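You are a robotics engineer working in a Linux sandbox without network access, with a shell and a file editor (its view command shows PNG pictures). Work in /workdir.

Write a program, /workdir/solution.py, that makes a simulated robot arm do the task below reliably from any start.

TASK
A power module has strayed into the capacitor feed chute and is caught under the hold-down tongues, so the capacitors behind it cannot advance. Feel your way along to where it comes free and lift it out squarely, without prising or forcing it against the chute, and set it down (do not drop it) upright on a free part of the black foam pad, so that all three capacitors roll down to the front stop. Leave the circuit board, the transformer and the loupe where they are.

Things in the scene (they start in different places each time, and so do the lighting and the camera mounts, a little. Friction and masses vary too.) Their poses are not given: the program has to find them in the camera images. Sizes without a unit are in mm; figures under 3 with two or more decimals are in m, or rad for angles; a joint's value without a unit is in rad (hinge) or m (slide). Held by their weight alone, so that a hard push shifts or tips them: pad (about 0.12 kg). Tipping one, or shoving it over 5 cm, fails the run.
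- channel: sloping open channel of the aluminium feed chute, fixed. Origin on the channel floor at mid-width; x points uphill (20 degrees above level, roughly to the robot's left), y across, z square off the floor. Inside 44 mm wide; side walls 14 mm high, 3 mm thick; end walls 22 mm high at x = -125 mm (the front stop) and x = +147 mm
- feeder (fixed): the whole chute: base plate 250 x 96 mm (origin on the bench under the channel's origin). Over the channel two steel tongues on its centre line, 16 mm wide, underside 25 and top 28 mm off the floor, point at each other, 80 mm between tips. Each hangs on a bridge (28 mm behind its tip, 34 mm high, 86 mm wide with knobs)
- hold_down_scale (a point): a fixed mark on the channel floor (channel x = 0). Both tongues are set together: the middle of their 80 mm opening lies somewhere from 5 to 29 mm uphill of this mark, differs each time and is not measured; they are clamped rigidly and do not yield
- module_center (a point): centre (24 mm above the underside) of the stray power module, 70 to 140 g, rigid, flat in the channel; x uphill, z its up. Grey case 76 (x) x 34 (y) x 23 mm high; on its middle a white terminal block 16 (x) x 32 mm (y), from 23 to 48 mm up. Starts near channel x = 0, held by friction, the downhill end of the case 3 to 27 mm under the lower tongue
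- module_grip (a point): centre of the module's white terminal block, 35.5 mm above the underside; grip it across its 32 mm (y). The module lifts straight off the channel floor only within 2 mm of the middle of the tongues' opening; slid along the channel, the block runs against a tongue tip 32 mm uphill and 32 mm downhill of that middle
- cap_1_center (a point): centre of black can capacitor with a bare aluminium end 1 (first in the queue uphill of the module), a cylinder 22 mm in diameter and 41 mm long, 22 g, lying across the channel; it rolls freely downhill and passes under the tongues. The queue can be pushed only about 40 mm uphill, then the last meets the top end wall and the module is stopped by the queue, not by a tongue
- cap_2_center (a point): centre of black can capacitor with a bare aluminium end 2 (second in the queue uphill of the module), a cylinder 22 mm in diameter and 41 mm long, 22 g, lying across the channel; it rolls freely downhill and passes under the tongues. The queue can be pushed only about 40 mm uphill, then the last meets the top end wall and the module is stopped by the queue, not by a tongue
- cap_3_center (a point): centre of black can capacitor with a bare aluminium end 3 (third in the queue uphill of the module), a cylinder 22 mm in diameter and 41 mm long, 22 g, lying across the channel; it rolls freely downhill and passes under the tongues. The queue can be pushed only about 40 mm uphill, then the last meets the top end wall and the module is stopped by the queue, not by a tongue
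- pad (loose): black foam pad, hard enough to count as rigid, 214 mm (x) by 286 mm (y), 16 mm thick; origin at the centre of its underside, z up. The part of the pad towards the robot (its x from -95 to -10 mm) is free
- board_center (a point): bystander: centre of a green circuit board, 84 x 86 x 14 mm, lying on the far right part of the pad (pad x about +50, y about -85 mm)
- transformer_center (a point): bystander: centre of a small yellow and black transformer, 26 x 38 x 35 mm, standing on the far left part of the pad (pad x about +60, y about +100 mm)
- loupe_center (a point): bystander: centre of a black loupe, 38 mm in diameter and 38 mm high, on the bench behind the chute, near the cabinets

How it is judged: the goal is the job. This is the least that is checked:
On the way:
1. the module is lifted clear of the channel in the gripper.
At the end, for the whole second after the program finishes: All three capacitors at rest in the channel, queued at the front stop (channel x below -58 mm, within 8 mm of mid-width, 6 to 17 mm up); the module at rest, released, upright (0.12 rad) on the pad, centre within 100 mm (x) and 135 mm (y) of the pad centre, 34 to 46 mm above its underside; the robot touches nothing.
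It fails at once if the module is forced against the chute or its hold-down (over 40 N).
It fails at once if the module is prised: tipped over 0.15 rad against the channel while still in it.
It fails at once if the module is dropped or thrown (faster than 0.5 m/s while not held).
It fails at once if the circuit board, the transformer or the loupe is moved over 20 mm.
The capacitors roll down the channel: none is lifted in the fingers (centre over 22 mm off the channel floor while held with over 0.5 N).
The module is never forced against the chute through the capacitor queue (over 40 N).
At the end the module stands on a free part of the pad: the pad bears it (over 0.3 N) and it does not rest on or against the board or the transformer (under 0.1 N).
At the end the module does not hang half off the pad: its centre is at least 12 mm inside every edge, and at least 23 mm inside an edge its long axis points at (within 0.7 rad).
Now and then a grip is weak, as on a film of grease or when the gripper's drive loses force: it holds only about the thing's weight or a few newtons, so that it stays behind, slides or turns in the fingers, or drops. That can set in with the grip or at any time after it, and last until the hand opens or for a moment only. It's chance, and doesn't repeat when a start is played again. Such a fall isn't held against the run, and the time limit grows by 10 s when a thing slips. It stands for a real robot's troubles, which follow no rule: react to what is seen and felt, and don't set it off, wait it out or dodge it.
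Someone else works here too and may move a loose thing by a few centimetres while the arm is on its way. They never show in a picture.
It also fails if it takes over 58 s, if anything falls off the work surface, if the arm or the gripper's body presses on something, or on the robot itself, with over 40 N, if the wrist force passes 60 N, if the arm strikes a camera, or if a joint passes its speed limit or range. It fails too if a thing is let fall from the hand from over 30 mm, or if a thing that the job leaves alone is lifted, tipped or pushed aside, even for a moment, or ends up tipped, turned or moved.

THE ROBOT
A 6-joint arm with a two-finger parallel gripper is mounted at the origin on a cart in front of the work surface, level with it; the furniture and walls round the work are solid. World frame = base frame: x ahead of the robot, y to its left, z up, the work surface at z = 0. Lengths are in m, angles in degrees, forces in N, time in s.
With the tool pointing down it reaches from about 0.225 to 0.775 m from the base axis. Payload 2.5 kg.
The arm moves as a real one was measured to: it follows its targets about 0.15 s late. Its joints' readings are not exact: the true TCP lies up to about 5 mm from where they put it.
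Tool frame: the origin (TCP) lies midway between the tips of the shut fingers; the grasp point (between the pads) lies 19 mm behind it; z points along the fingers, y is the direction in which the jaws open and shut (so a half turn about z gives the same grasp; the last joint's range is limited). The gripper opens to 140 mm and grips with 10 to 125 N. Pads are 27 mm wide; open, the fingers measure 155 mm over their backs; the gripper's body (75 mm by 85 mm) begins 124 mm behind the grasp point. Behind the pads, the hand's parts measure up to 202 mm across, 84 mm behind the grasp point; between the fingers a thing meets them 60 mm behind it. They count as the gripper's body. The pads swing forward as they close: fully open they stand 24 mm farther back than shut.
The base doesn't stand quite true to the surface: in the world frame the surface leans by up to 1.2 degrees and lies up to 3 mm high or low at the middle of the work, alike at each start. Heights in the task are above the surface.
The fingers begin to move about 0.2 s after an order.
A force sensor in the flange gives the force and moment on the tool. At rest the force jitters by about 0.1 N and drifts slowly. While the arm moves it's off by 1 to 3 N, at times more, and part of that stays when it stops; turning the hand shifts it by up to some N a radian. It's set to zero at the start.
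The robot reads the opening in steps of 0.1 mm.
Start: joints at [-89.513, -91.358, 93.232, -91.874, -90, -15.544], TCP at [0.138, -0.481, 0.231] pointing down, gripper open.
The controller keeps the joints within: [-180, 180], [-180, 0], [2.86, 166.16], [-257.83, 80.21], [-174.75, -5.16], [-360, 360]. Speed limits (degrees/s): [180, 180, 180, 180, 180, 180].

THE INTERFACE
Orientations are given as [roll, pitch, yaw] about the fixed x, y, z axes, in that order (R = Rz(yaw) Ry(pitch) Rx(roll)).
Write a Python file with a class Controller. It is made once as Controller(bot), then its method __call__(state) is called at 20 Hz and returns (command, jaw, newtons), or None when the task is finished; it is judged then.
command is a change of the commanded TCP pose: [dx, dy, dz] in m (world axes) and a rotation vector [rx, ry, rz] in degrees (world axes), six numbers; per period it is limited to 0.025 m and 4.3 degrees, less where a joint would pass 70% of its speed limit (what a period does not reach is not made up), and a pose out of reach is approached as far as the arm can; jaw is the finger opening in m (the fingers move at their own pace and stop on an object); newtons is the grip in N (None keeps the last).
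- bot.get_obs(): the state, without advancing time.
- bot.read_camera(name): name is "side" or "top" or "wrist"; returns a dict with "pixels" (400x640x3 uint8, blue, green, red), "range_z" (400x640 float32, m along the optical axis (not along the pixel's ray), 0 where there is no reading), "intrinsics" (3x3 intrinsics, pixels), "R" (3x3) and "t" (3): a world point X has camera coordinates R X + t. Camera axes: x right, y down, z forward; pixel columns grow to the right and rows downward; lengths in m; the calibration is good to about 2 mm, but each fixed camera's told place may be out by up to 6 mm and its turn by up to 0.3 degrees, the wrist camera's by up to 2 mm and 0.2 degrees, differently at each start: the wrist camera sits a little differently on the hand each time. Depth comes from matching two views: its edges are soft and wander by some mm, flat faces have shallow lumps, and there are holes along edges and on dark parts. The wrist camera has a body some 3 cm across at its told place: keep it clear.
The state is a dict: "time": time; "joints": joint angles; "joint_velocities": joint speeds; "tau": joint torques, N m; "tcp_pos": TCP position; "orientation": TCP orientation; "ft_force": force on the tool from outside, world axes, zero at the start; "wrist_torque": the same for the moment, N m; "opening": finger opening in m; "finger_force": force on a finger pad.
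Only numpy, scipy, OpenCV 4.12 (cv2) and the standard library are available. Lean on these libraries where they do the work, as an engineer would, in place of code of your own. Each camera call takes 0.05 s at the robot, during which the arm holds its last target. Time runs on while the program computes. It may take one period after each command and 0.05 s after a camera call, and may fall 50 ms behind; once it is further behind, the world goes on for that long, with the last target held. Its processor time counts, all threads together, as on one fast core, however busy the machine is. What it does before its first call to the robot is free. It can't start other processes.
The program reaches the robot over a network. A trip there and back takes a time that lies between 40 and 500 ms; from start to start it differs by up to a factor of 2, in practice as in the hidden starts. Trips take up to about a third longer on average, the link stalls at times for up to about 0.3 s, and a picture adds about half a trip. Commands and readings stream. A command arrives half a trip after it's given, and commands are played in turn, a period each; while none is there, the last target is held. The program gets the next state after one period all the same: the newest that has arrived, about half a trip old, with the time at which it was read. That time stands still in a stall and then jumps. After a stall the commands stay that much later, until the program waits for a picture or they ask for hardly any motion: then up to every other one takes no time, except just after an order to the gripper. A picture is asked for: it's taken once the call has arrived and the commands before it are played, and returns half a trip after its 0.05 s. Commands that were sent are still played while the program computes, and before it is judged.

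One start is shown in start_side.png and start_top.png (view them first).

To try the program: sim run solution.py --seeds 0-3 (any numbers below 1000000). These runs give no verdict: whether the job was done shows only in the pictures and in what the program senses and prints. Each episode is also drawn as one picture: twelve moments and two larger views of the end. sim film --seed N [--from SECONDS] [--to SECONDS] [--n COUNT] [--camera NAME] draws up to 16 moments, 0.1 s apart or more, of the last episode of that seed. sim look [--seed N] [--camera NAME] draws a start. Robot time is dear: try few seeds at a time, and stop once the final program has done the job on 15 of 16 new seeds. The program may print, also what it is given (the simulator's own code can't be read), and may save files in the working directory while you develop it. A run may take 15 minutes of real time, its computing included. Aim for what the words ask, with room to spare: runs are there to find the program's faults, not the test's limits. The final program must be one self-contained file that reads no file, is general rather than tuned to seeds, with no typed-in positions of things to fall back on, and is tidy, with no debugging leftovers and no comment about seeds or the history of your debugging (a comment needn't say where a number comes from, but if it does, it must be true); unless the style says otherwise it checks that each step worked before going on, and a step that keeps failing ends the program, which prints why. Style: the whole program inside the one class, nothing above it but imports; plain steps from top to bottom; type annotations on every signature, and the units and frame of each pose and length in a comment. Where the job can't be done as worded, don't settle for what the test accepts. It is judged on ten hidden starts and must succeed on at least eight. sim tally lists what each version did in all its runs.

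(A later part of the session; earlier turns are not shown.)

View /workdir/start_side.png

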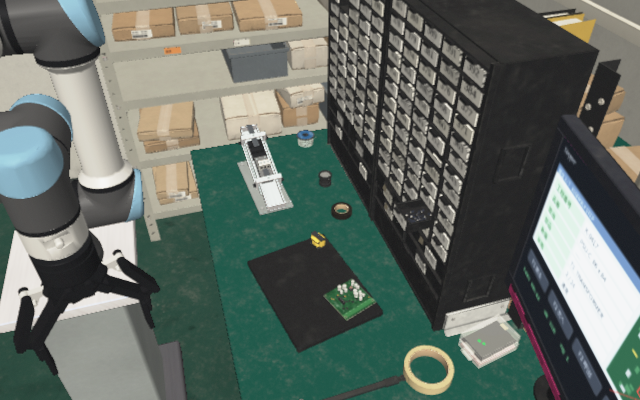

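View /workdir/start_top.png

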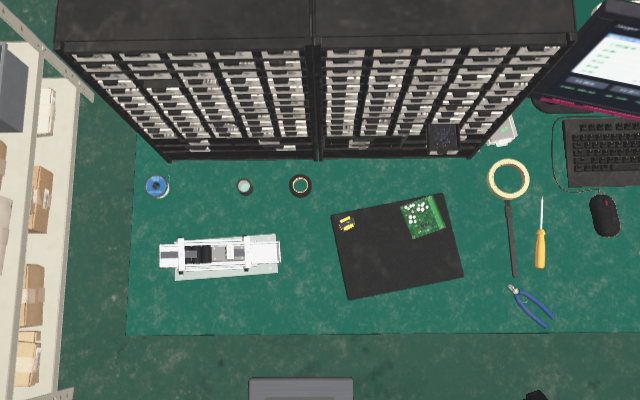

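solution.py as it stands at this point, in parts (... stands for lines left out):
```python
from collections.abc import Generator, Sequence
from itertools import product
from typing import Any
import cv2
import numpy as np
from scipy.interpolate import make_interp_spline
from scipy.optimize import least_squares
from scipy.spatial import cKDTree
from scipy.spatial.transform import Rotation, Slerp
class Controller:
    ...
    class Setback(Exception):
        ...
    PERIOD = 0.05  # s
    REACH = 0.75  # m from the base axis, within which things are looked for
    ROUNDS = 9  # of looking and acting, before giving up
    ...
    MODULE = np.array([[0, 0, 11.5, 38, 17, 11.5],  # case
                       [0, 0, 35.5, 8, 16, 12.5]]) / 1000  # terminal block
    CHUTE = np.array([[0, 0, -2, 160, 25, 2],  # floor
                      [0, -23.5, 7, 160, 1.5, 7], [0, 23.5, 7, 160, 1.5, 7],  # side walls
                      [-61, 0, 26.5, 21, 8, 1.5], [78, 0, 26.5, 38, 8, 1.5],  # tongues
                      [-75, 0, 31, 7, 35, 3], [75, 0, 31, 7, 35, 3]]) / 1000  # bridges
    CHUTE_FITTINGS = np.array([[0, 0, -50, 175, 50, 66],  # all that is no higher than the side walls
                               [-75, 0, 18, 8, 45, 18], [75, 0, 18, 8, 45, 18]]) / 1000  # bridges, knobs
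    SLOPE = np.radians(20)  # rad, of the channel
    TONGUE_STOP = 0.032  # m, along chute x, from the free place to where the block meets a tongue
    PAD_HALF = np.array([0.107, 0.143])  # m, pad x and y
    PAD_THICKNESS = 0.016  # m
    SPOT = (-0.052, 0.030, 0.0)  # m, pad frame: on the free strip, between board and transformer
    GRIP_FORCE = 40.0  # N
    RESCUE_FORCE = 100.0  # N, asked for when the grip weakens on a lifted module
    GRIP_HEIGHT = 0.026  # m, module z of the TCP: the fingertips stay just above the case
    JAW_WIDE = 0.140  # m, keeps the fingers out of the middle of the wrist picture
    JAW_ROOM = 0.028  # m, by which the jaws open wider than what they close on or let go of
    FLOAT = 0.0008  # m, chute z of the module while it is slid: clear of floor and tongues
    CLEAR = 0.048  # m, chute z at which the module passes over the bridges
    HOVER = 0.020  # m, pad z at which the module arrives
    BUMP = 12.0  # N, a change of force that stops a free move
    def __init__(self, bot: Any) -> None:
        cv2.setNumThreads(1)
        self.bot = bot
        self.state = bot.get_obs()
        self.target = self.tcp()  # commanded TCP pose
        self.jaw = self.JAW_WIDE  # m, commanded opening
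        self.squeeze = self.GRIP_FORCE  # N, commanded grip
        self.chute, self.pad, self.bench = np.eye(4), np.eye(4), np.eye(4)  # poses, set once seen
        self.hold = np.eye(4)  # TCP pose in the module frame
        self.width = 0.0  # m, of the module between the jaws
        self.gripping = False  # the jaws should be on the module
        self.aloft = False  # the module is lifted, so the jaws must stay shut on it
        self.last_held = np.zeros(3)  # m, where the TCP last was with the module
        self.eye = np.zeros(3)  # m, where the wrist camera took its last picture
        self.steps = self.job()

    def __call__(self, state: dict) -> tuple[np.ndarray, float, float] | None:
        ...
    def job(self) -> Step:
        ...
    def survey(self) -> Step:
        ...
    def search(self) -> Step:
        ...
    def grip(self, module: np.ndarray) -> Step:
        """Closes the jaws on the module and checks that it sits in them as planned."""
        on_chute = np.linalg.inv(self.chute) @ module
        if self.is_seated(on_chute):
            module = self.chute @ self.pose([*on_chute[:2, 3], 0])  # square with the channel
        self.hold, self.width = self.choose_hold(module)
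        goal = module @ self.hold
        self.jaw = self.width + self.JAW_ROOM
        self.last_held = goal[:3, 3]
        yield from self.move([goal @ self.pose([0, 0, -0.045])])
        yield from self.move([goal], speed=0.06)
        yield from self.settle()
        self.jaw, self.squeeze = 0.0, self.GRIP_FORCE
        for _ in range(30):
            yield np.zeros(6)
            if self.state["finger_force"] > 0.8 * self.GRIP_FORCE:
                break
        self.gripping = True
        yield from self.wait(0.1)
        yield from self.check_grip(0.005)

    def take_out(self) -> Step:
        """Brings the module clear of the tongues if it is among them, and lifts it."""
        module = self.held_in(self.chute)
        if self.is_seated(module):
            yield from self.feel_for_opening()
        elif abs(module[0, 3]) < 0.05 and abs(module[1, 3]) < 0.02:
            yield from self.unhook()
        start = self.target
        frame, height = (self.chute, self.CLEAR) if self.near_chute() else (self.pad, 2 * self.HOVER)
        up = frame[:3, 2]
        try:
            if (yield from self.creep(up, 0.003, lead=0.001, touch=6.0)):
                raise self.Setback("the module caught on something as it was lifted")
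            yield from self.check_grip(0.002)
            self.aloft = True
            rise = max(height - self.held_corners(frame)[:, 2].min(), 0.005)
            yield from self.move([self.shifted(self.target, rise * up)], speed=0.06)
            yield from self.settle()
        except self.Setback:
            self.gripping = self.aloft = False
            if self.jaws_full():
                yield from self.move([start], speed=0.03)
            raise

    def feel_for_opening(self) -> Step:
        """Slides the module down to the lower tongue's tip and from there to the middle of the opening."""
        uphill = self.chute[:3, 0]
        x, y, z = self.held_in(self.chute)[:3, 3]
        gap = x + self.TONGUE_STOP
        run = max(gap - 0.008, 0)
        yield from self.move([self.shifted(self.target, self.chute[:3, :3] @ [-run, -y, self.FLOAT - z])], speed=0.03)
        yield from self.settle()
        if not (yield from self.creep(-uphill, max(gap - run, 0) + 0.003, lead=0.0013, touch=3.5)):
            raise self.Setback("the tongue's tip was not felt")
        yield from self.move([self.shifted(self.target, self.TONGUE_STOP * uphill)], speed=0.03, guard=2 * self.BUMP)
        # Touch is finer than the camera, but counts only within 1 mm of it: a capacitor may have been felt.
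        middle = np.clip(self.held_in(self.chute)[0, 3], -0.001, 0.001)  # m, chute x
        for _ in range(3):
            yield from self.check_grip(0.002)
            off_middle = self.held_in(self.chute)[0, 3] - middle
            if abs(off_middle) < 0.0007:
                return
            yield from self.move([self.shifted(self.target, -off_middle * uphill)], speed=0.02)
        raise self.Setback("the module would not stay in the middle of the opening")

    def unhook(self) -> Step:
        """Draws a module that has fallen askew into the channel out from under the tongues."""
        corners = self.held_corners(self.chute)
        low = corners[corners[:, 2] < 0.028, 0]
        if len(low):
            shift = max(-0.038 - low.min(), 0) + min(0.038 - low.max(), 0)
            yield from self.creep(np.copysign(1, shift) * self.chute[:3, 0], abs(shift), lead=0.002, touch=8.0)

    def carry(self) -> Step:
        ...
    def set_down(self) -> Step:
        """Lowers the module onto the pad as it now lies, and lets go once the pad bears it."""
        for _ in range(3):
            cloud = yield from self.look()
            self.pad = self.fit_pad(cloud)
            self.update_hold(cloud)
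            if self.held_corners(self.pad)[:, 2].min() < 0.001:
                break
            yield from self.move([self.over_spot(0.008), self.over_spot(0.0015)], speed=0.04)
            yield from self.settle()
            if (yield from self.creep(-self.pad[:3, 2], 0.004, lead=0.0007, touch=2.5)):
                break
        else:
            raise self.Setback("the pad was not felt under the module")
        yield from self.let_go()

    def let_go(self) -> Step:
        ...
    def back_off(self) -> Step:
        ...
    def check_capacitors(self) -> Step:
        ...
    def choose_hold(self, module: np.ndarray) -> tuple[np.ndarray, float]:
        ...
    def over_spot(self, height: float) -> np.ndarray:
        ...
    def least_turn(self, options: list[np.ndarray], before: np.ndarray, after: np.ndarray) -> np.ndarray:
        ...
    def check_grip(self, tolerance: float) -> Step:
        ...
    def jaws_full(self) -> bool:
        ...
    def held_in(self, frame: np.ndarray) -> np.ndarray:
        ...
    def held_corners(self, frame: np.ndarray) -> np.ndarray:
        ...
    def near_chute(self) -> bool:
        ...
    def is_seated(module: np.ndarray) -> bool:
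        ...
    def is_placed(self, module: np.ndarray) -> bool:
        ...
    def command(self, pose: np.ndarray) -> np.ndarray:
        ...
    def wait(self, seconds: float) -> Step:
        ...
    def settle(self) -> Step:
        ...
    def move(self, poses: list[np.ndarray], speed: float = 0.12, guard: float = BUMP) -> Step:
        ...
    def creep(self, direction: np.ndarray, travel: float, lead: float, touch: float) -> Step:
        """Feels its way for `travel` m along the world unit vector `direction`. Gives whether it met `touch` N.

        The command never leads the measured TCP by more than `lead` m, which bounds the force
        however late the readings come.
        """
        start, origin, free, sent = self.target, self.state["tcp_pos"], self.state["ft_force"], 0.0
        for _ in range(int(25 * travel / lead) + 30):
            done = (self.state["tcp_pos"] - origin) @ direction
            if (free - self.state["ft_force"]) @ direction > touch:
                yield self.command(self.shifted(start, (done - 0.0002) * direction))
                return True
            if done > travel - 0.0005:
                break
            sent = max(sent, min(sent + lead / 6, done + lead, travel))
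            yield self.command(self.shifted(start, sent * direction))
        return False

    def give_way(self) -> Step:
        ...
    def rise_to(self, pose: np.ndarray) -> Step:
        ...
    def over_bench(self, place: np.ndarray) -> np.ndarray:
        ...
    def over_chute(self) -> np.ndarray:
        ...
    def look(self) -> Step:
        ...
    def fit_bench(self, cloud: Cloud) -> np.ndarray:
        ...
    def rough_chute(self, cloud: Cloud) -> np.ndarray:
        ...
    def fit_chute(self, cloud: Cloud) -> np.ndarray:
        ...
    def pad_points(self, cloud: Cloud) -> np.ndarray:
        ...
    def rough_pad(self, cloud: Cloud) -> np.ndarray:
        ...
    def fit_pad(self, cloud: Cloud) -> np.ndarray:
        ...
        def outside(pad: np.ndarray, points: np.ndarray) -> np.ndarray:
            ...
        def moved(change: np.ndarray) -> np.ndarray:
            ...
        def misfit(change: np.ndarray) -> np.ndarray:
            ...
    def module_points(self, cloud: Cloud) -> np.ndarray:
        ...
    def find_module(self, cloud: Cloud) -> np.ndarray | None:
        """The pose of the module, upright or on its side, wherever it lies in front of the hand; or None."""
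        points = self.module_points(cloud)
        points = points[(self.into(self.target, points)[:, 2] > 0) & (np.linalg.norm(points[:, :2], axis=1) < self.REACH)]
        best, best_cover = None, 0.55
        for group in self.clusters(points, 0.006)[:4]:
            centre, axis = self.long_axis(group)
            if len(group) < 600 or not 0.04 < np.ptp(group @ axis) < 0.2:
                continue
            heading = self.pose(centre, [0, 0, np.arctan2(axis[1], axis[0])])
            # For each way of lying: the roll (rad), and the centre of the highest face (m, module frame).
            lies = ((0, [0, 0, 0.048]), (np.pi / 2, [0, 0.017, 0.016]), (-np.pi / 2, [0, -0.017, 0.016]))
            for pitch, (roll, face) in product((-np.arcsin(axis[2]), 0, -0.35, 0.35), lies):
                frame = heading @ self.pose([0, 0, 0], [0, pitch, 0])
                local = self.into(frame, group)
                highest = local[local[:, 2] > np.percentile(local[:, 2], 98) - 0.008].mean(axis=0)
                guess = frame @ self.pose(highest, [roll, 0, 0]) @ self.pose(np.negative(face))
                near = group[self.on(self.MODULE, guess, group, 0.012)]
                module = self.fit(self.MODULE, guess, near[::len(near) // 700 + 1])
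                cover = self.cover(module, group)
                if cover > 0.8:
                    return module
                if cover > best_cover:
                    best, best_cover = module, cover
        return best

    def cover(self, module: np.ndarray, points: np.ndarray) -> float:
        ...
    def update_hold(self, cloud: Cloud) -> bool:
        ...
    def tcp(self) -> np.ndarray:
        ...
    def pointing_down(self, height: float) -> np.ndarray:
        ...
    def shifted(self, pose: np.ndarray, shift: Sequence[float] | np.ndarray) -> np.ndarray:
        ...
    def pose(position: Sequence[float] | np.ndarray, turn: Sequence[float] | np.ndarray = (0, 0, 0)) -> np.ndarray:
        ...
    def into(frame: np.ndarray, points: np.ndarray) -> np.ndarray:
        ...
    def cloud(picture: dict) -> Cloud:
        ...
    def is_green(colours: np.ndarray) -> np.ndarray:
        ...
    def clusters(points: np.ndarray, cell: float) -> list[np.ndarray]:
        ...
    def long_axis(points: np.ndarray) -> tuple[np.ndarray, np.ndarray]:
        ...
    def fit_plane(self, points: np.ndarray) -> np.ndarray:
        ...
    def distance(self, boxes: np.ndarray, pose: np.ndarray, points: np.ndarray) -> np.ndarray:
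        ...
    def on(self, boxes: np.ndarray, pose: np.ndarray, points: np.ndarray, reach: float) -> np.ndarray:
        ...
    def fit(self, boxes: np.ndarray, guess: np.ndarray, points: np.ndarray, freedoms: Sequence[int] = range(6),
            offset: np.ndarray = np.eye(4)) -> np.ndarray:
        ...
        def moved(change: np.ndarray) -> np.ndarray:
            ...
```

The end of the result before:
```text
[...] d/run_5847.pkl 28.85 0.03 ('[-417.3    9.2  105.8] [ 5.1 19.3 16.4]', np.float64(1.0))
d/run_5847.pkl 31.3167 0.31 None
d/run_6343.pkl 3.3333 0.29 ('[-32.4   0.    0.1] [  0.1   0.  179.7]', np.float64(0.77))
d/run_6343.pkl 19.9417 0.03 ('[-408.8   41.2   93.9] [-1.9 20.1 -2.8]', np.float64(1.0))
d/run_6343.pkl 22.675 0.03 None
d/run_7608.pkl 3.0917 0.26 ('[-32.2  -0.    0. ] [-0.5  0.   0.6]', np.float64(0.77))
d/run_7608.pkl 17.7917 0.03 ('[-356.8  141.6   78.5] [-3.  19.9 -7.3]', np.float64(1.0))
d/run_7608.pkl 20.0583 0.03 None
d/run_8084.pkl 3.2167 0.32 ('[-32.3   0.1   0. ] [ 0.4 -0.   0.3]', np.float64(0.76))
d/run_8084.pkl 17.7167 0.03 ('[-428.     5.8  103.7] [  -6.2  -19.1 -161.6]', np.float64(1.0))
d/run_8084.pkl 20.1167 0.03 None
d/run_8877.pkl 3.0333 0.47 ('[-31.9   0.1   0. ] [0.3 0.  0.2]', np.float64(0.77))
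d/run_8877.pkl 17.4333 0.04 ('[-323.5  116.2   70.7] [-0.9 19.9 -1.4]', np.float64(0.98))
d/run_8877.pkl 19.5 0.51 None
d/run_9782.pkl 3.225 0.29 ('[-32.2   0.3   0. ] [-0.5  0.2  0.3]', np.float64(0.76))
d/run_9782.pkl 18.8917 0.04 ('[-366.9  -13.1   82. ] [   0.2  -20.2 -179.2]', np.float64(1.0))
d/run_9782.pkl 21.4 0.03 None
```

```bash
cd /workdir; sed -i 's/if cover > 0.8:/if cover > 0.7:/; s/corners\[:, 2\] < 0.028, 0/corners[:, 2] < 0.026, 0/' solution.py
cat > inj2.txt <<'E'

_B2 = Controller
class Controller(_B2):
    done = False
    def carry(s):
        yield from super().carry()
        if not s.done:
            s.done = True
            m = s.pad @ s.pose([-0.05, YY, 0.022], [0, 0, np.pi / 2]) @ s.pose([0, 0, 0], [ROLL, 0, 0])
            ways = [m @ s.pose([0, 0, 0], [0, 0, t]) for t in (0, np.pi)]
            yield from s.move([s.least_turn(ways, np.eye(4), s.hold) @ s.hold])
            yield from s.settle()
            s.jaw = 0.08
            yield from s.wait(1)
E
(cat solution.py wrap.txt; sed 's/COND/p[2] > 0.047/' inj.txt) > dbg.py; sim run dbg.py --seeds 17
(cat solution.py wrap.txt; sed 's/ROLL/-0.95/; s/YY/0.06/' inj2.txt) > dbg.py; sim run dbg.py --seeds 19
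```

```text
seed 17: ran (29.87 s, 0.35 s of it while the program computed)
  peaks (forces smoothed over 0.04 s; joint_speed as a share of its limit): {'wrist_N': 6.67, 'joint_speed': 0.34}
  printed:
    2.9 find ('[-32.2  -0.5   0.1] [-0.6  0.  -1. ]', '[ 64.9 372.4  37.3] [ -0.2 -20.2  81.1]')
    5.5 hold True [ 0.1  0.  25.9] [-180.     0.2 -180. ] chute [-32.4  -0.5   0.1] [0.  0.2 0. ] 41
    8.1 hold True [ 0.3  0.  26.2] [-180.    0. -180.] chute [-0.4  0.   0.5] [0. 0. 0.] 41
    9.4 hold True [ 0.3 -0.  26.3] [-180.     0.2 -180. ] chute [-0.5  0.   3.3] [0.  0.2 0. ] 41
    INJECT 10.3833 [-0.00047993  0.          0.04776906]
    10.74 weak True 0.0 ['take_out', 'settle']
    10.8 hold True [-2.5  0.  60. ] [180.   30.8 180. ] chute [-28.7  -0.   21.7] [ 0.  30.8  0. ] 0
    At 10.8 s the module is not in the fingers; trying again.
    10.78 weak False 0.0 ['back_off', 'let_go']
    13.0 find ('[-30.3   6.2  21.3] [  3.9 -32.9 172.7]', '[ 57.6 367.8  57.9] [   1.3  -12.9 -104.1]')
    16.1 hold True [-0.2  0.  25.8] [180.    0.2   0. ] chute [-30.3   6.2  21.6] [  3.9 -33.1 172.7] 41
    17.6 hold True [-0.1  0.  26.1] [180.   0.   0.] chute [-30.4   6.2  24.3] [  3.9 -33.  172.7] 40
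    19.0 hold True [-0.1  0.  26.1] [180.    0.1   0. ] chute [-30.4   6.2  69.6] [  3.9 -33.1 172.7] 40
    21.8 hold True [ 0.  0. 26.] [180.    0.1   0. ] pad [-54.6  35.1  22.1] [ -0.1  -0.1 -89. ] 40
    25.8 find ('[-383.2   65.    87.4] [  -1.9  -19.9 -172.8]', '[-52.4  30.7   0. ] [  0.4   0.1 -90.3]')
    Done: the module stands on the pad and the capacitors are at the front stop.
    d/run_1832.pkl
seed 17 drawn, picture: /workdir/pics/film_23_17.png
1 run
seed 19: ran (22.83 s, 0.2 s of it while the program computed)
  peaks (forces smoothed over 0.04 s; joint_speed as a share of its limit): {'wrist_N': 6.34, 'joint_speed': 0.5}
  printed:
    3.5 find ('[-32.3   0.6   0. ] [ -0.2   0.1 179.6]', '[  5.5 414.1  33. ] [  -0.8   20.  -107.6]')
    6.1 hold True [-0.   0.  25.7] [180.    0.1 180. ] chute [-32.4   0.6   0.3] [0.  0.1 0. ] 40
    8.4 hold True [ 0.2  0.  26.2] [180.    0.2 180. ] chute [-0.7 -0.   0.4] [0.  0.2 0. ] 40
    9.8 hold True [ 0.1  0.  26.2] [-180.   -0. -180.] chute [-0.4 -0.   3.3] [ 0. -0.  0.] 40
    11.2 hold True [ 0.1  0.  26.3] [-180.     0.3 -180. ] chute [-0.6 -0.  48. ] [0.  0.3 0. ] 41
    At 16.0 s the module is not in the fingers; trying again.
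    18.7 find ('[-376.8  -53.7   87.8] [  -5.4  -19.3 -161.6]', '[-43.4  70.    0. ] [  0.4  -0.1 -88.5]')
    Done: the module stands on the pad and the capacitors are at the front stop.
    d/run_0488.pkl
seed 19 drawn, picture: /workdir/pics/film_24_19.png
1 run
```

```bash
cd /workdir; (cat solution.py wrap.txt; sed 's/ROLL/-1.4/; s/YY, 0.022/0.06, 0.06/; s/s.jaw = 0.08/s.jaw = 0.05/; s/\[-0.05,/[-0.03,/' inj2.txt) > dbg.py; sim run dbg.py --seeds 19
```

```text
seed 19: stopped at 15.86 s: the arm or the gripper's body pressed on something with over 40 N (15.86 s, 0.22 s of it while the program computed)
  peaks (forces smoothed over 0.04 s; joint_speed as a share of its limit): {'wrist_N': 7.14, 'joint_speed': 0.39}
  printed:
    3.5 find ('[-32.3   0.6   0. ] [ -0.2   0.1 179.6]', '[  5.5 414.1  33. ] [  -0.8   20.  -107.6]')
    6.2 hold True [-0.1  0.  25.7] [-180.     0.2 -180. ] chute [-32.3   0.6   0.3] [0.  0.2 0. ] 40
    8.6 hold True [ 0.2 -0.  26.2] [180.    0.1 180. ] chute [-0.7  0.   0.4] [0.  0.1 0. ] 40
    9.8 hold True [ 0.1  0.  26.2] [180.   0. 180.] chute [-0.5  0.   3.3] [0. 0. 0.] 40
    11.2 hold True [-0.   0.  26.2] [180.    0.3 180. ] chute [-0.5  0.  48. ] [0.  0.3 0. ] 41
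seed 19 drawn, picture: /workdir/pics/film_25_19.png
1 run
```

```bash
cd /workdir; (cat solution.py wrap.txt; sed 's/ROLL/1.2/; s/YY, 0.022/0.05, 0.04/; s/s.jaw = 0.08/s.jaw = 0.055/; s/\[-0.05,/[-0.04,/; s/0, 0, np.pi \/ 2\]/0, 0, 0.8]/' inj2.txt) > dbg.py; sim run dbg.py --seeds 19
```

```text
seed 19: stopped at 20.12 s: the arm or the gripper's body pressed on something with over 40 N (arm wrist2 on parts_cabinet_b_c25) (20.12 s, 0.23 s of it while the program computed)
  peaks (forces smoothed over 0.04 s; joint_speed as a share of its limit): {'wrist_N': 7.06, 'joint_speed': 0.46}
  printed:
    3.5 find ('[-32.3   0.6   0. ] [ -0.2   0.1 179.6]', '[  5.5 414.1  33. ] [  -0.8   20.  -107.6]')
    6.2 hold True [-0.1  0.  25.7] [180.   0. 180.] chute [-32.2   0.6   0.3] [0. 0. 0.] 40
    At 6.4 s the grip is weak; trying again.
    8.2 find ('[-32.4  -0.2   0.1] [ -0.1  -0.1 179.4]', '[  6.2 413.8  33.1] [  -0.8   19.8 -107.8]')
    10.7 hold True [-0.2  0.  25.7] [180.    0.1 180. ] chute [-32.3  -0.2   0.3] [0.  0.1 0. ] 40
    13.1 hold True [ 0.1 -0.  26.1] [180.    0.1 180. ] chute [-0.6  0.   0.5] [0.  0.1 0. ] 40
    14.4 hold True [-0.  -0.  26.2] [180.    0.1 180. ] chute [-0.4  0.   3.3] [0.  0.1 0. ] 40
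    16.1 hold True [ 0.1 -0.  26.2] [-180.     0.2 -180. ] chute [-0.6  0.  48.1] [0.  0.2 0. ] 41
seed 19 drawn, picture: /workdir/pics/film_26_19.png
1 run
```

```bash
cd /workdir; python3 - <<'E'
s=open('solution.py').read()
s=s.replace('''        goal = module @ self.hold
''','''        goal = module @ self.hold
        if goal[0, 2] < -0.3:
            raise RuntimeError("to take the module as it lies, the wrist would have to lean into the cabinets")
''')
open('solution.py','w').write(s)
E
(cat solution.py wrap.txt; sed 's/ROLL/-1.2/; s/YY, 0.022/0.04, 0.04/; s/s.jaw = 0.08/s.jaw = 0.055/; s/\[-0.05,/[-0.04,/; s/0, 0, np.pi \/ 2\]/0, 0, 0.8]/' inj2.txt) > dbg.py; sim run dbg.py --seeds 19
```

```text
seed 19: stopped at 18.51 s: the arm or the gripper's body pressed on something with over 40 N (18.51 s, 0.24 s of it while the program computed)
  peaks (forces smoothed over 0.04 s; joint_speed as a share of its limit): {'wrist_N': 7.16, 'joint_speed': 0.7}
  printed:
    3.5 find ('[-32.3   0.6   0. ] [ -0.2   0.1 179.6]', '[  5.5 414.1  33. ] [  -0.8   20.  -107.6]')
    6.2 hold True [-0.1 -0.  25.8] [180.    0.3 180. ] chute [-32.4   0.6   0.2] [0.  0.3 0. ] 40
    8.5 hold True [ 0.3 -0.  26.2] [180.   0. 180.] chute [-0.7  0.   0.4] [0. 0. 0.] 40
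    9.8 hold True [ 0.2 -0.  26.3] [-180.     0.1 -180. ] chute [-0.6  0.   3.3] [0.  0.1 0. ] 40
    11.2 hold True [ 0.1 -0.  26.3] [-180.     0.2 -180. ] chute [-0.6  0.  48.1] [0.  0.2 0. ] 41
    17.60 weak True 0.0 ['carry', 'wait']
    At 17.6 s the module is not in the fingers; trying again.
    17.64 weak False 0.1 ['back_off', 'let_go']
seed 19 drawn, picture: /workdir/pics/film_27_19.png
1 run
```

```bash
cd /workdir; sim film --seed 19 --from 15 --to 18.5 --n 6 --camera side
```

View /workdir/pics/film_27_19.png

```text
picture: /workdir/pics/part_1_19.png
```

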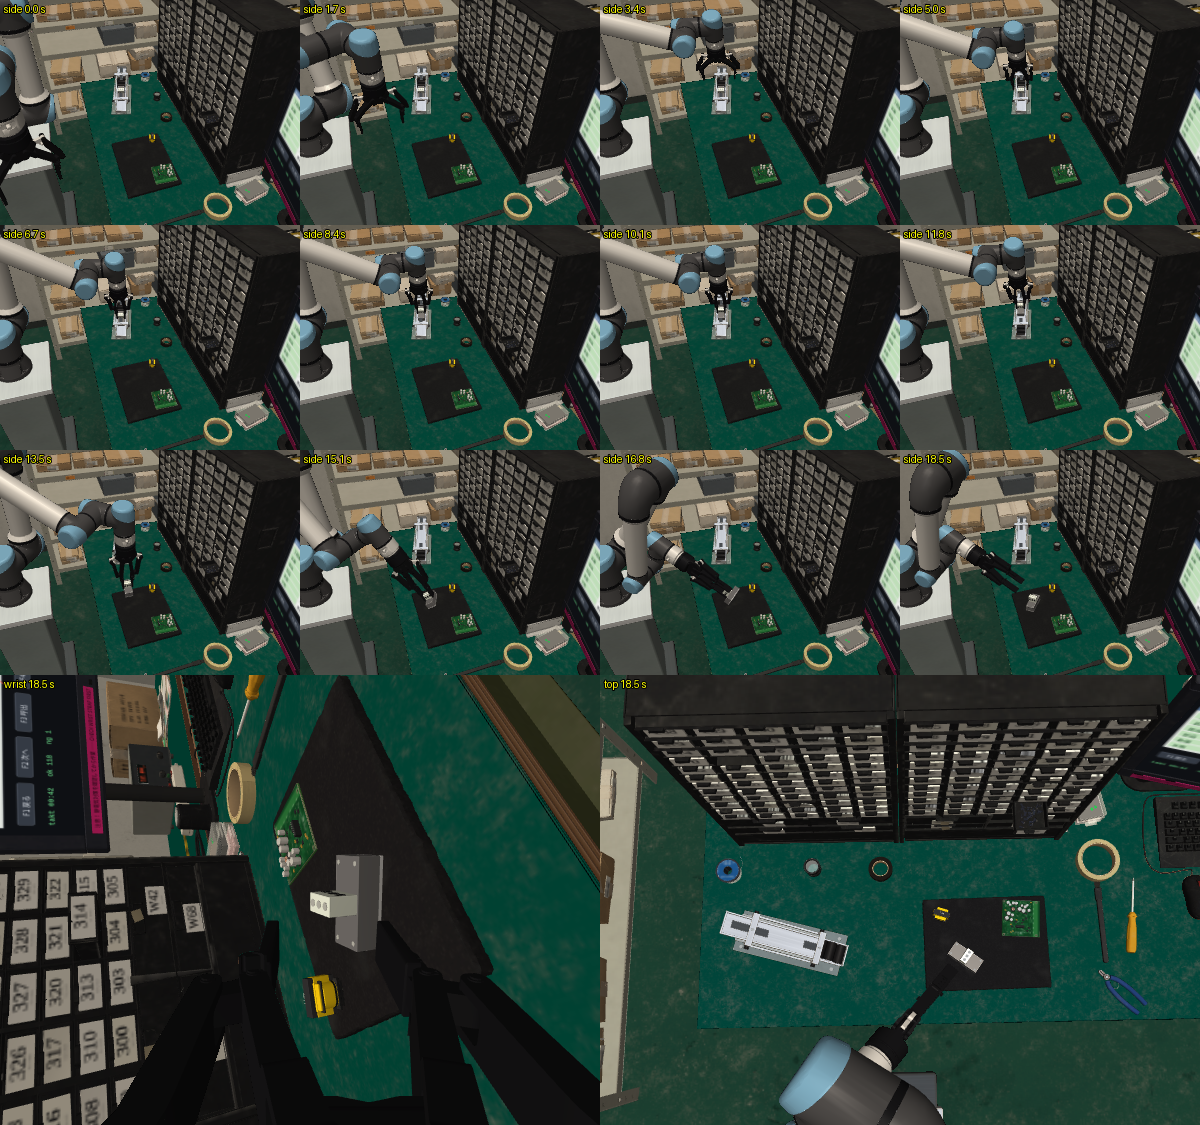

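```bash
cd /workdir; cat > inj3.txt <<'E'

_B2 = Controller
class Controller(_B2):
    stage = 0
    def over_spot(s, h):
        if s.stage == 0:
            ways = [s.pose([-0.052, 0.03, h], [0, 0, t]) for t in (0, np.pi)]
        elif s.stage == 1:
            lie = s.pose([0, 0, 0.017], [-np.sign(s.hold[1, 2]) * np.pi / 2, 0, 0])
            ways = [s.pose([-0.052, YY, h], [0, 0, t]) @ lie for t in (0, np.pi)]
        else: return super().over_spot(h)
        return s.pad @ s.least_turn(ways, s.pad, s.hold) @ s.hold
    def is_placed(s, m): return s.stage > 1 and super().is_placed(m)
    def set_down(s):
        yield from super().set_down(); s.stage += 1
    def choose_hold(s, m):
        if s.stage != 1: return super().choose_hold(m)
        hold = s.pose([0, 0, 0.016], [SG * np.sign(m[1, 1]) * np.pi / 4, 0, 0]) @ s.pose([0, 0, 0], [0, 0, np.pi / 2]) @ s.pointing_down(-0.007)
        return s.least_turn([hold, hold @ s.pose([0, 0, 0], [0, 0, np.pi])], m, np.eye(4)), 0.076
E
(cat solution.py wrap.txt; sed 's/SG/1/; s/YY/0.065/' inj3.txt) > dbg.py; sim run dbg.py --seeds 19
```

```text
seed 19: stopped at 58.00 s: out of time (58.0 s, 0.35 s of it while the program computed)
  peaks (forces smoothed over 0.04 s; joint_speed as a share of its limit): {'wrist_N': 7.44, 'joint_speed': 0.39}
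  printed:
    3.5 find ('[-32.3   0.6   0. ] [ -0.2   0.1 179.6]', '[  5.5 414.1  33. ] [  -0.8   20.  -107.6]')
    6.2 hold True [-0.1 -0.  25.8] [180.    0.3 180. ] chute [-32.4   0.6   0.2] [0.  0.3 0. ] 40
    8.5 hold True [ 0.3 -0.  26.2] [180.   0. 180.] chute [-0.7  0.   0.4] [0. 0. 0.] 40
    9.8 hold True [ 0.2 -0.  26.3] [-180.     0.1 -180. ] chute [-0.6  0.   3.3] [0.  0.1 0. ] 40
    11.2 hold True [ 0.1 -0.  26.3] [-180.     0.2 -180. ] chute [-0.6  0.  48.1] [0.  0.2 0. ] 41
    14.4 hold True [-0.  -0.  26.2] [-180.     0.2 -180. ] pad [-47.6  40.9  22.4] [-0.  -0.1  1.2] 41
    20.3 find ('[-416.   -56.6  102.1] [ 19.2  -4.8 104.2]', '[-50.9  30.   -0. ] [ -0.3  -0.2 179.1]')
    23.5 hold True [-0.  -4.1 10. ] [180.   45.7  90. ] pad [-50.9  30.8   1.1] [  0.4  -0.2 179.1] 42
    At 24.4 s the module caught on something as it was lifted; trying again.
    27.3 find ('[-416.1  -57.8  102.2] [ 20.2  -4.4 104. ]', '[-49.8  29.6   0. ] [  0.7   0.1 178.9]')
    30.5 hold True [-0.  -4.  10.1] [180.   44.4  90. ] pad [-49.8  30.7   1. ] [  0.1   0.1 178.9] 41
    At 31.3 s the module caught on something as it was lifted; trying again.
    34.1 find ('[-416.2  -58.5  102.3] [ 20.1  -4.6 103.9]', '[-49.3  29.3   0.1] [  0.5  -0.  178.8]')
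    37.4 hold True [ 0.  -3.9 10.1] [-180.    44.5   90. ] pad [-49.3  30.4   1. ] [ -0.   -0.  178.8] 41
    At 38.3 s the module caught on something as it was lifted; trying again.
    41.2 find ('[-415.9  -59.7  102.1] [ 19.3  -4.3 103.2]', '[-48.1  29.3   0. ] [ -0.4   0.  178. ]')
    44.4 hold True [ 0.  -4.1 10.2] [180.   45.3  90. ] pad [-48.1  30.1   0.9] [ -0.   0. 178.] 41
    46.2 hold True [ 0.  -4.1 10.5] [180.   45.4  90. ] pad [-48.1  30.1   3.6] [  0.   0. 178.] 33
    47.5 hold True [ 0.  -4.1 10.6] [-180.    45.5   90. ] pad [-48.1  30.1  39.9] [  0.1   0.  178. ] 33
    50.3 hold True [ 0.  -3.9 10.3] [-180.    45.3   90. ] pad [-49.7  67.4  36.7] [ 89.9  -0.5 179.8] 33
    55.7 find ('[-379.6  -45.6  106.9] [109.7  -5.1 105.3]', '[-51.6  65.2  17.1] [  90.3   -0.1 -180. ]')
seed 19 drawn, picture: /workdir/pics/film_28_19.png
1 run
```

```bash
cd /workdir; python3 - <<'E'
s=open('solution.py').read()
s=s.replace('''        self.jaw, self.squeeze = 0.0, self.GRIP_FORCE
''','''        self.unloaded = self.state["ft_force"]
        self.jaw, self.squeeze = 0.0, self.GRIP_FORCE
''')
s=s.replace('''        try:
            if (yield from self.creep(up, 0.003, lead=0.001, touch=6.0)):''','''        preload = max((self.state["ft_force"] - self.unloaded) @ up, 0)  # N: closing pads press the module down
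        try:
            if (yield from self.creep(up, 0.003, lead=0.001, touch=preload + 6.0)):''')
s=s.replace("        self.eye = np.zeros(3)","        self.unloaded = np.zeros(3)  # N, the wrist force just before the jaws closed\n        self.eye = np.zeros(3)")
open('solution.py','w').write(s)
E
(cat solution.py wrap.txt; sed 's/SG/1/; s/YY/0.065/' inj3.txt) > dbg.py; sim run dbg.py --seeds 19
(cat solution.py wrap.txt; sed 's/SG/-1/; s/YY/0.03/' inj3.txt) > dbg.py; sim run dbg.py --seeds 14
```

```text
seed 19: stopped at 58.00 s: out of time (58.0 s, 0.38 s of it while the program computed)
  peaks (forces smoothed over 0.04 s; joint_speed as a share of its limit): {'wrist_N': 8.53, 'joint_speed': 0.39}
  printed:
    3.5 find ('[-32.3   0.6   0. ] [ -0.2   0.1 179.6]', '[  5.5 414.1  33. ] [  -0.8   20.  -107.6]')
    6.1 hold True [-0.1  0.  25.6] [180.    0.2 180. ] chute [-32.3   0.6   0.4] [0.  0.2 0. ] 40
    8.5 hold True [ 0.2  0.  26.2] [180.    0.1 180. ] chute [-0.6 -0.   0.3] [0.  0.1 0. ] 40
    9.8 hold True [ 0.3  0.  26.3] [-180.     0.2 -180. ] chute [-0.7 -0.   3.2] [0.  0.2 0. ] 40
    11.2 hold True [ 0.1 -0.  26.3] [-180.     0.1 -180. ] chute [-0.5 -0.  48.1] [0.  0.1 0. ] 41
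    14.4 hold True [-0.   0.  26.2] [-180.     0.2 -180. ] pad [-47.4  40.5  22.4] [-0.1  0.   1.2] 41
    20.4 find ('[-415.8  -56.   102. ] [ 19.4  -4.9 104.1]', '[-51.5  29.8  -0. ] [ -0.2  -0.3 178.4]')
    23.5 hold True [ 0.  -3.9 10. ] [180.   45.5  90. ] pad [-51.5  30.7   1.1] [  0.3  -0.3 178.4] 42
    25.5 hold True [ 0.  -4.  10.6] [-180.    45.4   90. ] pad [-51.5  30.8   3.5] [  0.2  -0.3 178.4] 41
    26.8 hold True [ 0.  -4.  10.6] [180.   45.3  90. ] pad [-51.5  30.7  40.2] [  0.1  -0.3 178.4] 41
    29.7 hold True [ 0.  -3.9 10.4] [180.   45.5  90. ] pad [-50.2  67.9  36.8] [  90.2   -0.5 -179.6] 41
    34.6 find ('[-379.2  -46.5  106.7] [109.6  -5.  105.3]', '[-51.4  65.9  17. ] [  90.1    0.  -179.4]')
    39.0 hold True [ 0.  -7.4 11.6] [ -0.  90. -90.] pad [-51.4  66.3  17.4] [  90.2    0.  -179.4] 42
    41.2 hold True [ 0.  -6.8 11.4] [ -0.   89.9 -90. ] pad [-51.4  66.5  19.9] [  90.3    0.  -179.4] 41
    42.5 hold True [ 0.  -6.7 11.5] [-180.    89.9   90. ] pad [-51.4  66.4  57. ] [  90.1    0.  -179.4] 41
    43.6 hold True [ 0.  -6.8 11.5] [ -0.  90. -90.] pad [-52.   30.   36.8] [ 90.  -0. 180.] 41
    47.7 find ('[-411.8  -56.6  118.8] [110.   -4.9 104.6]', '[-50.6  29.5  17.1] [ 90.4  -0.1 179.6]')
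    50.9 hold True [-0.  -5.  12.8] [180.   44.2  90. ] pad [-50.6  27.7  17. ] [ 89.7  -0.1 179.6] 41
    56.3 hold True [-0.  -4.5 12.6] [180.   44.2  90. ] pad [-50.6  28.   19.5] [ 89.7  -0.1 179.6] 41
    57.7 hold True [-0.  -4.5 12.6] [180.   44.5  90. ] pad [-50.6  27.9  57. ] [ 89.9  -0.1 179.6] 41
seed 19 drawn, picture: /workdir/pics/film_29_19.png
1 run
seed 14: ran (52.73 s, 0.4 s of it while the program computed)
  peaks (forces smoothed over 0.04 s; joint_speed as a share of its limit): {'wrist_N': 10.58, 'joint_speed': 0.41}
  printed:
    3.1 find ('[-32.2  -0.    0. ] [-0.5  0.   0.6]', '[ 54.6 371.6  33.7] [ -0.4 -20.   96.5]')
    5.8 hold True [ 0.1  0.  25.9] [180.   -0.1 180. ] chute [-32.3  -0.    0.1] [ 0.  -0.1 -0. ] 41
    8.1 hold True [ 0.5  0.  26.3] [180.    0.1 180. ] chute [-0.7  0.   0.4] [ 0.   0.1 -0. ] 40
    9.4 hold True [ 0.4  0.  26.4] [180.   -0.2 180. ] chute [-0.5  0.   3.3] [ 0.  -0.2 -0. ] 40
    10.8 hold True [ 0.4  0.  26.4] [180.    0.1 180. ] chute [-0.7  0.  48.1] [ 0.   0.1 -0. ] 41
    14.1 hold True [ 0.3  0.  26.4] [180.    0.2 180. ] pad [-51.1  37.5  23. ] [  -0.     0.2 -178.2] 41
    20.1 find ('[-360.1  142.    79.7] [19.9  3.  82.5]', '[-51.9  30.9  -0.1] [  0.1   0.  179.6]')
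    23.5 hold True [-0.   3.4 11.4] [180.  -45.1  90. ] pad [-51.9  29.4  -0.4] [ -0.    0.  179.6] 42
    25.5 hold True [-0.   3.5 11.9] [180.  -45.2  90. ] pad [-51.9  29.5   2.1] [ -0.1   0.  179.6] 41
    26.8 hold True [ 0.   3.6 12. ] [180.  -44.9  90. ] pad [-51.9  29.5  39.9] [  0.2   0.  179.6] 41
    29.8 hold True [ 0.   3.4 11.7] [180.  -45.2  90. ] pad [-54.9  11.5  36.4] [ -90.8    0.1 -179.1] 41
    34.6 find ('[-338.9  136.4   90.2] [-70.4   3.3  81.2]', '[-48.2  45.7  17. ] [-90.1  -0.1 177.5]')
    37.9 hold True [ 0.   5.8 10.8] [180.  -44.8  90. ] pad [-48.2  45.5  17.8] [-89.9  -0.1 177.5] 41
    39.6 hold True [ 0.   5.4 11. ] [180.  -45.1  90. ] pad [-48.2  45.6  20.5] [-90.2  -0.1 177.5] 41
    40.9 hold True [ 0.   5.2 10.9] [180.  -44.5  90. ] pad [-48.2  45.6  56.8] [-89.6  -0.1 177.5] 41
    43.7 hold True [ 0.   5.6 11.1] [180.  -44.5  90. ] pad [-51.2  32.7  20.2] [  0.1  -0.4 179.9] 41
    48.6 find ('[-359.9  141.9   79.7] [19.8  2.9 82.8]', '[-52.5  29.6  -0.1] [ -0.    0.  179.5]')
    Done: the module stands on the pad and the capacitors are at the front stop.
    d/run_7608.pkl
seed 14 drawn, picture: /workdir/pics/film_30_14.png
1 run
```

```bash
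cd /workdir; python3 - <<'E'
s=open('solution.py').read()
s=s.replace('''start, origin, free, sent = self.target, self.state["tcp_pos"], self.state["ft_force"], 0.0''','''start, free, sent = self.target, self.state["ft_force"], 0.0''').replace('(self.state["tcp_pos"] - origin)','(self.state["tcp_pos"] - start[:3, 3])')
a=s.index("        for _ in range(3):\n            cloud = yield from self.look()\n            self.pad");b=s.index("        else:\n            raise self.Setback(\"the pad was not")
s=s[:a]+'''        for _ in range(4):
            cloud = yield from self.look()
            self.pad = self.fit_pad(cloud)
            self.update_hold(cloud)
            gap = self.held_corners(self.pad)[:, 2].min()
            if gap < 0.001:
                break
            astray = np.abs(self.over_spot(gap) - self.target).max() > 0.02  # m, or about rad
            if gap > 0.009 or astray:
                yield from self.move([self.over_spot(max(gap, 0.006)), self.over_spot(0.006)], speed=0.04)
            elif (yield from self.creep(-self.pad[:3, 2], gap + 0.002, lead=0.0009, touch=2.5)):
                break
'''+s[b:]
open('solution.py','w').write(s)
E
cat solution.py wrap.txt > dbg.py; sim run dbg.py --seeds 20-27 | grep -v drawn
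```

```text
seed 20: ran (24.32 s, 0.26 s of it while the program computed)
  peaks (forces smoothed over 0.04 s; joint_speed as a share of its limit): {'wrist_N': 8.85, 'joint_speed': 0.32}
  printed:
    3.1 find ('[-31.9   0.6  -0.1] [-0.1  0.2 -0.1]', '[ 73.7 430.4  39.6] [  0.2 -20.4  79. ]')
    5.7 hold True [ 0.3  0.  26.3] [-180.     0.2 -180. ] chute [-32.3   0.6  -0.3] [-0.   0.2  0. ] 41
    8.4 hold True [ 0.4  0.  26.6] [180.    0.1 180. ] chute [-0.4  0.   0.5] [-0.   0.1  0. ] 40
    9.7 hold True [ 0.4  0.  26.8] [-180.     0.1 -180. ] chute [-0.4  0.   3.3] [-0.   0.1  0. ] 40
    11.1 hold True [ 0.3 -0.  26.9] [-180.     0.4 -180. ] chute [-0.4  0.  48. ] [-0.   0.4  0. ] 41
    14.3 hold True [ 0.2 -0.  26.8] [180.    0.2 180. ] pad [-52.5  28.3  21.5] [ 0.3  0.3 90.5] 41
    15.4 hold True [ 0.2 -0.  26.7] [-180.     0.2 -180. ] pad [-52.4  29.8   6.1] [-0.  -0.1 90.2] 41
    19.9 find ('[-434.1   48.3  107.3] [ 3.6 19.8 10.7]', '[-52.7  26.6  -0.1] [ 0.4 -0.1 89.7]')
    Done: the module stands on the pad and the capacitors are at the front stop.
    d/run_1559.pkl
seed 21: ran (24.09 s, 0.2 s of it while the program computed)
  peaks (forces smoothed over 0.04 s; joint_speed as a share of its limit): {'wrist_N': 9.12, 'joint_speed': 0.38}
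  printed:
    3.2 find ('[-32.2   0.9   0.1] [  -0.5   -0.2 -179.9]', '[-53.6 376.4  39. ] [ -1.1  19.8 -96.5]')
    5.8 hold True [ 0.1  0.  25.8] [180.    0.2 180. ] chute [-32.4   0.9   0.2] [0.  0.2 0. ] 41
    8.4 hold True [ 0.3  0.  26.3] [-180.    -0.1 -180. ] chute [-0.5 -0.   0.4] [ 0.  -0.1  0. ] 40
    9.8 hold True [ 0.2  0.  26.3] [-180.     0.1 -180. ] chute [-0.5 -0.   3.3] [0.  0.1 0. ] 40
    11.4 hold True [ 0.2  0.  26.4] [-180.    0. -180.] chute [-0.4 -0.  48. ] [0. 0. 0.] 41
    14.2 hold True [ 0.1  0.  26.3] [-180.     0.1 -180. ] pad [-45.4  36.2  21.3] [-0.4  0.1 89.8] 41
    15.5 hold True [ 0.1  0.  26.2] [-180.     0.1 -180. ] pad [-53.1  30.4   6.1] [-0.  -0.  90.6] 41
    20.0 find ('[-375.7  -32.9   82.6] [  -2.8  -20.  -172.4]', '[-54.1  32.9   0. ] [ -0.3  -0.1 -88.2]')
    Done: the module stands on the pad and the capacitors are at the front stop.
    d/run_1345.pkl
seed 22: ran (24.82 s, 0.26 s of it while the program computed)
  peaks (forces smoothed over 0.04 s; joint_speed as a share of its limit): {'wrist_N': 9.72, 'joint_speed': 0.31}
  printed:
    3.0 find ('[-32.3   0.5   0.1] [  0.2  -0.2 178.5]', '[ 39.  325.2  30.4] [ -0.5  19.9 -94.5]')
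    6.1 hold True [ 0.1  0.  26. ] [-180.     0.2 -180. ] chute [-32.5   0.5  -0. ] [ 0.   0.2 -0. ] 41
    8.9 hold True [ 0.2  0.  26.4] [-180.    0. -180.] chute [-0.7  0.   0.4] [ 0.  0. -0.] 40
    10.4 hold True [ 0.   0.  26.4] [-180.     0.1 -180. ] chute [-0.5  0.   3.4] [ 0.   0.1 -0. ] 40
    11.9 hold True [ 0.2  0.  26.5] [180.    0.4 180. ] chute [-0.8  0.  48. ] [0.  0.4 0. ] 40
    14.6 hold True [-0.1 -0.  26.4] [-180.     0.2 -180. ] pad [-53.6  26.2  23.3] [ 0.1 -0.2 91.8] 40
    15.9 hold True [ 0.1 -0.  26.4] [-180.     0.3 -180. ] pad [-52.8  29.4   6.1] [ 0.   0.  90.6] 40
    20.9 find ('[-321.5   75.5   69.7] [ 0.4 20.1  0.8]', '[-52.4  31.5  -0. ] [ 0.4  0.  88.9]')
    Done: the module stands on the pad and the capacitors are at the front stop.
    d/run_2656.pkl
seed 23: ran (24.62 s, 0.22 s of it while the program computed)
  peaks (forces smoothed over 0.04 s; joint_speed as a share of its limit): {'wrist_N': 10.08, 'joint_speed': 0.38}
  printed:
    3.1 find ('[-32.7   0.4   0.1] [  -0.1   -0.1 -179.8]', '[-42.7 395.4  38.9] [ -0.7  20.2 -98. ]')
    5.7 hold True [ 0.1  0.  25.8] [-180.     0.2 -180. ] chute [-32.9   0.4   0.2] [ 0.   0.2 -0. ] 40
    8.3 hold True [ 0.3  0.  26.2] [-180.     0.1 -180. ] chute [-1.1  0.   0.4] [ 0.   0.1 -0. ] 40
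    9.8 hold True [ 0.3  0.  26.3] [180.    0.1 180. ] chute [-1.1  0.   3.3] [ 0.   0.1 -0. ] 40
    11.3 hold True [ 0.1  0.  26.3] [180.    0.3 180. ] chute [-1.1  0.  48. ] [ 0.   0.3 -0. ] 41
    14.4 hold True [ 0.1  0.  26.3] [180.    0.2 180. ] pad [-50.9  29.3  20.7] [-0.2  0.2 90.5] 41
    15.5 hold True [ 0.1  0.  26.3] [180.    0.3 180. ] pad [-52.1  27.4   6. ] [ 0.   0.1 90.3] 41
    20.4 find ('[-386.   -39.7   88.9] [  -1.8  -19.9 -172.2]', '[-52.6  29.3   0.1] [  0.4   0.  -89.8]')
    Done: the module stands on the pad and the capacitors are at the front stop.
    d/run_1035.pkl
seed 24: ran (28.9 s, 0.23 s of it while the program computed)
  peaks (forces smoothed over 0.04 s; joint_speed as a share of its limit): {'wrist_N': 7.88, 'joint_speed': 0.33}
  printed:
    3.0 find ('[-32.3   0.3  -0.1] [-0.6  0.2 -0.6]', '[-75.8 374.   35.4] [ -0.3 -19.8  98.4]')
    5.6 hold True [-0.1 -0.  26.1] [180.    0.2 180. ] chute [-32.3   0.3  -0.1] [ 0.   0.2 -0. ] 41
    At 7.0 s the grip is weak; trying again.
    8.7 find ('[-32.   -1.6   0. ] [  0.   -0.1 179.6]', '[-73.9 374.6  35.7] [ -0.1  19.9 -81.3]')
    11.1 hold True [ 0.3  0.  26.1] [-180.     0.1 -180. ] chute [-32.4  -1.6  -0.1] [ 0.   0.1 -0. ] 40
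    13.6 hold True [ 0.6  0.  26.5] [180.   0. 180.] chute [-0.7  0.   0.5] [ 0.  0. -0.] 40
    14.8 hold True [ 0.5  0.  26.6] [180.    0.1 180. ] chute [-0.7 -0.   3.3] [ 0.   0.1 -0. ] 40
    16.2 hold True [ 0.5  0.  26.6] [-180.     0.3 -180. ] chute [-0.8 -0.  48.1] [ 0.   0.3 -0. ] 41
    18.9 hold True [ 0.1  0.  26.5] [180.   0. 180.] pad [-56.7  38.4  22.5] [ 0.3 -0.4 91. ] 41
    20.1 hold True [ 0.2  0.  26.5] [-180.     0.2 -180. ] pad [-52.   29.8   6. ] [-0.   0.1 90. ] 41
    24.9 find ('[-376.4   25.9   84.9] [  3.8 -20.  169.2]', '[-50.8  31.3  -0.1] [ -0.1  -0.3 -90.3]')
    Done: the module stands on the pad and the capacitors are at the front stop.
    d/run_6383.pkl
seed 25: ran (24.9 s, 0.22 s of it while the program computed)
  peaks (forces smoothed over 0.04 s; joint_speed as a share of its limit): {'wrist_N': 10.53, 'joint_speed': 0.34}
  printed:
    3.0 find ('[-32.3  -0.    0. ] [  0.3  -0.2 178.4]', '[ 56.5 361.8  33. ] [   0.    20.2 -103.4]')
    5.8 hold True [ 0.1  0.  25.8] [180.    0.2 180. ] chute [-32.5  -0.    0.2] [0.  0.2 0. ] 40
    8.6 hold True [ 0.2  0.  26.2] [180.    0.2 180. ] chute [-0.7 -0.   0.4] [0.  0.2 0. ] 40
    10.1 hold True [ 0.1 -0.  26.3] [180.    0.1 180. ] chute [-0.5 -0.   3.3] [0.  0.1 0. ] 40
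    11.6 hold True [ 0.1  0.  26.3] [180.    0.4 180. ] chute [-0.7 -0.  48. ] [0.  0.4 0. ] 41
    14.5 hold True [ 0.1 -0.  26.3] [180.    0.1 180. ] pad [-56.2  27.2  23.1] [ 0.4 -0.1 90.5] 41
    15.8 hold True [-0.  -0.  26.2] [180.    0.3 180. ] pad [-52.  30.   6.] [ 0.   0.2 90. ] 41
    20.7 find ('[-366.3   33.5   85.5] [ 4.4 19.6 13.1]', '[-51.3  31.3   0. ] [ 0.1 -0.  91.1]')
    Done: the module stands on the pad and the capacitors are at the front stop.
    d/run_4602.pkl
seed 26: ran (25.03 s, 0.27 s of it while the program computed)
  peaks (forces smoothed over 0.04 s; joint_speed as a share of its limit): {'wrist_N': 10.34, 'joint_speed': 0.31}
  printed:
    3.1 find ('[-32.4   0.1  -0. ] [   0.5   -0.2 -179.5]', '[-62.  363.6  34.2] [  0.7  19.7 -75.9]')
    5.9 hold True [ 0.1  0.  25.7] [-180.   -0. -180.] chute [-32.4   0.1   0.3] [ 0. -0.  0.] 41
    8.4 hold True [ 0.3  0.  26. ] [-180.    -0.1 -180. ] chute [-0.6  0.   0.6] [ 0.  -0.1  0. ] 40
    10.0 hold True [ 0.3  0.  26.1] [-180.    0. -180.] chute [-0.7  0.   3.4] [0. 0. 0.] 40
    11.6 hold True [ 0.2  0.  26.3] [-180.     0.3 -180. ] chute [-0.7 -0.  47.9] [0.  0.3 0. ] 41
    14.5 hold True [ 0.1  0.  26.1] [-180.     0.2 -180. ] pad [-58.5  29.8  22.8] [ 0.4 -0.2 91.1] 41
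    15.9 hold True [ 0.1  0.  26.2] [-180.     0.3 -180. ] pad [-52.1  32.1   5.8] [-0.   0.1 90.2] 41
    20.9 find ('[-353.2   61.8   77.2] [  5.1 -19.5 165.7]', '[-52.   32.7   0. ] [ -0.1  -0.  -88.6]')
    Done: the module stands on the pad and the capacitors are at the front stop.
    d/run_8821.pkl
seed 27: ran (23.29 s, 0.33 s of it while the program computed)
  peaks (forces smoothed over 0.04 s; joint_speed as a share of its limit): {'wrist_N': 7.04, 'joint_speed': 0.35}
  printed:
    3.0 find ('[-32.6   0.5   0.1] [-0.1  0.2  1. ]', '[-63.6 350.6  35.4] [  0.2 -20.2  90.5]')
    5.7 hold True [-0.   0.  25.7] [180.    0.2 180. ] chute [-32.6   0.5   0.3] [0.  0.2 0. ] 41
    8.0 hold True [ 0.1  0.  26.1] [180.   0. 180.] chute [-0.8  0.   0.4] [0. 0. 0.] 40
    9.3 hold True [ 0.   0.  26.3] [180.    0.1 180. ] chute [-0.7 -0.   3.2] [0.  0.1 0. ] 40
    10.7 hold True [ 0.2  0.  26.3] [180.    0.2 180. ] chute [-1. -0. 48.] [0.  0.2 0. ] 41
    13.3 hold True [-0.   0.  26.3] [180.    0.2 180. ] pad [-48.9  28.   21.8] [-0.3  0.3 91.3] 41
    14.5 hold True [-0.   0.  26.1] [180.    0.1 180. ] pad [-51.8  30.2   6.2] [ 0.  -0.  91.4] 41
    14.9 hold True [-0.   0.  26.1] [180.    0.1 180. ] pad [-50.8  32.7   6. ] [ 0.  -0.  89.5] 41
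    19.4 find ('[-343.7   -8.3   76.3] [  1.4 -19.9 177.8]', '[-52.5  33.5   0. ] [  0.4   0.1 -90.7]')
    Done: the module stands on the pad and the capacitors are at the front stop.
    d/run_9255.pkl
8 run
```

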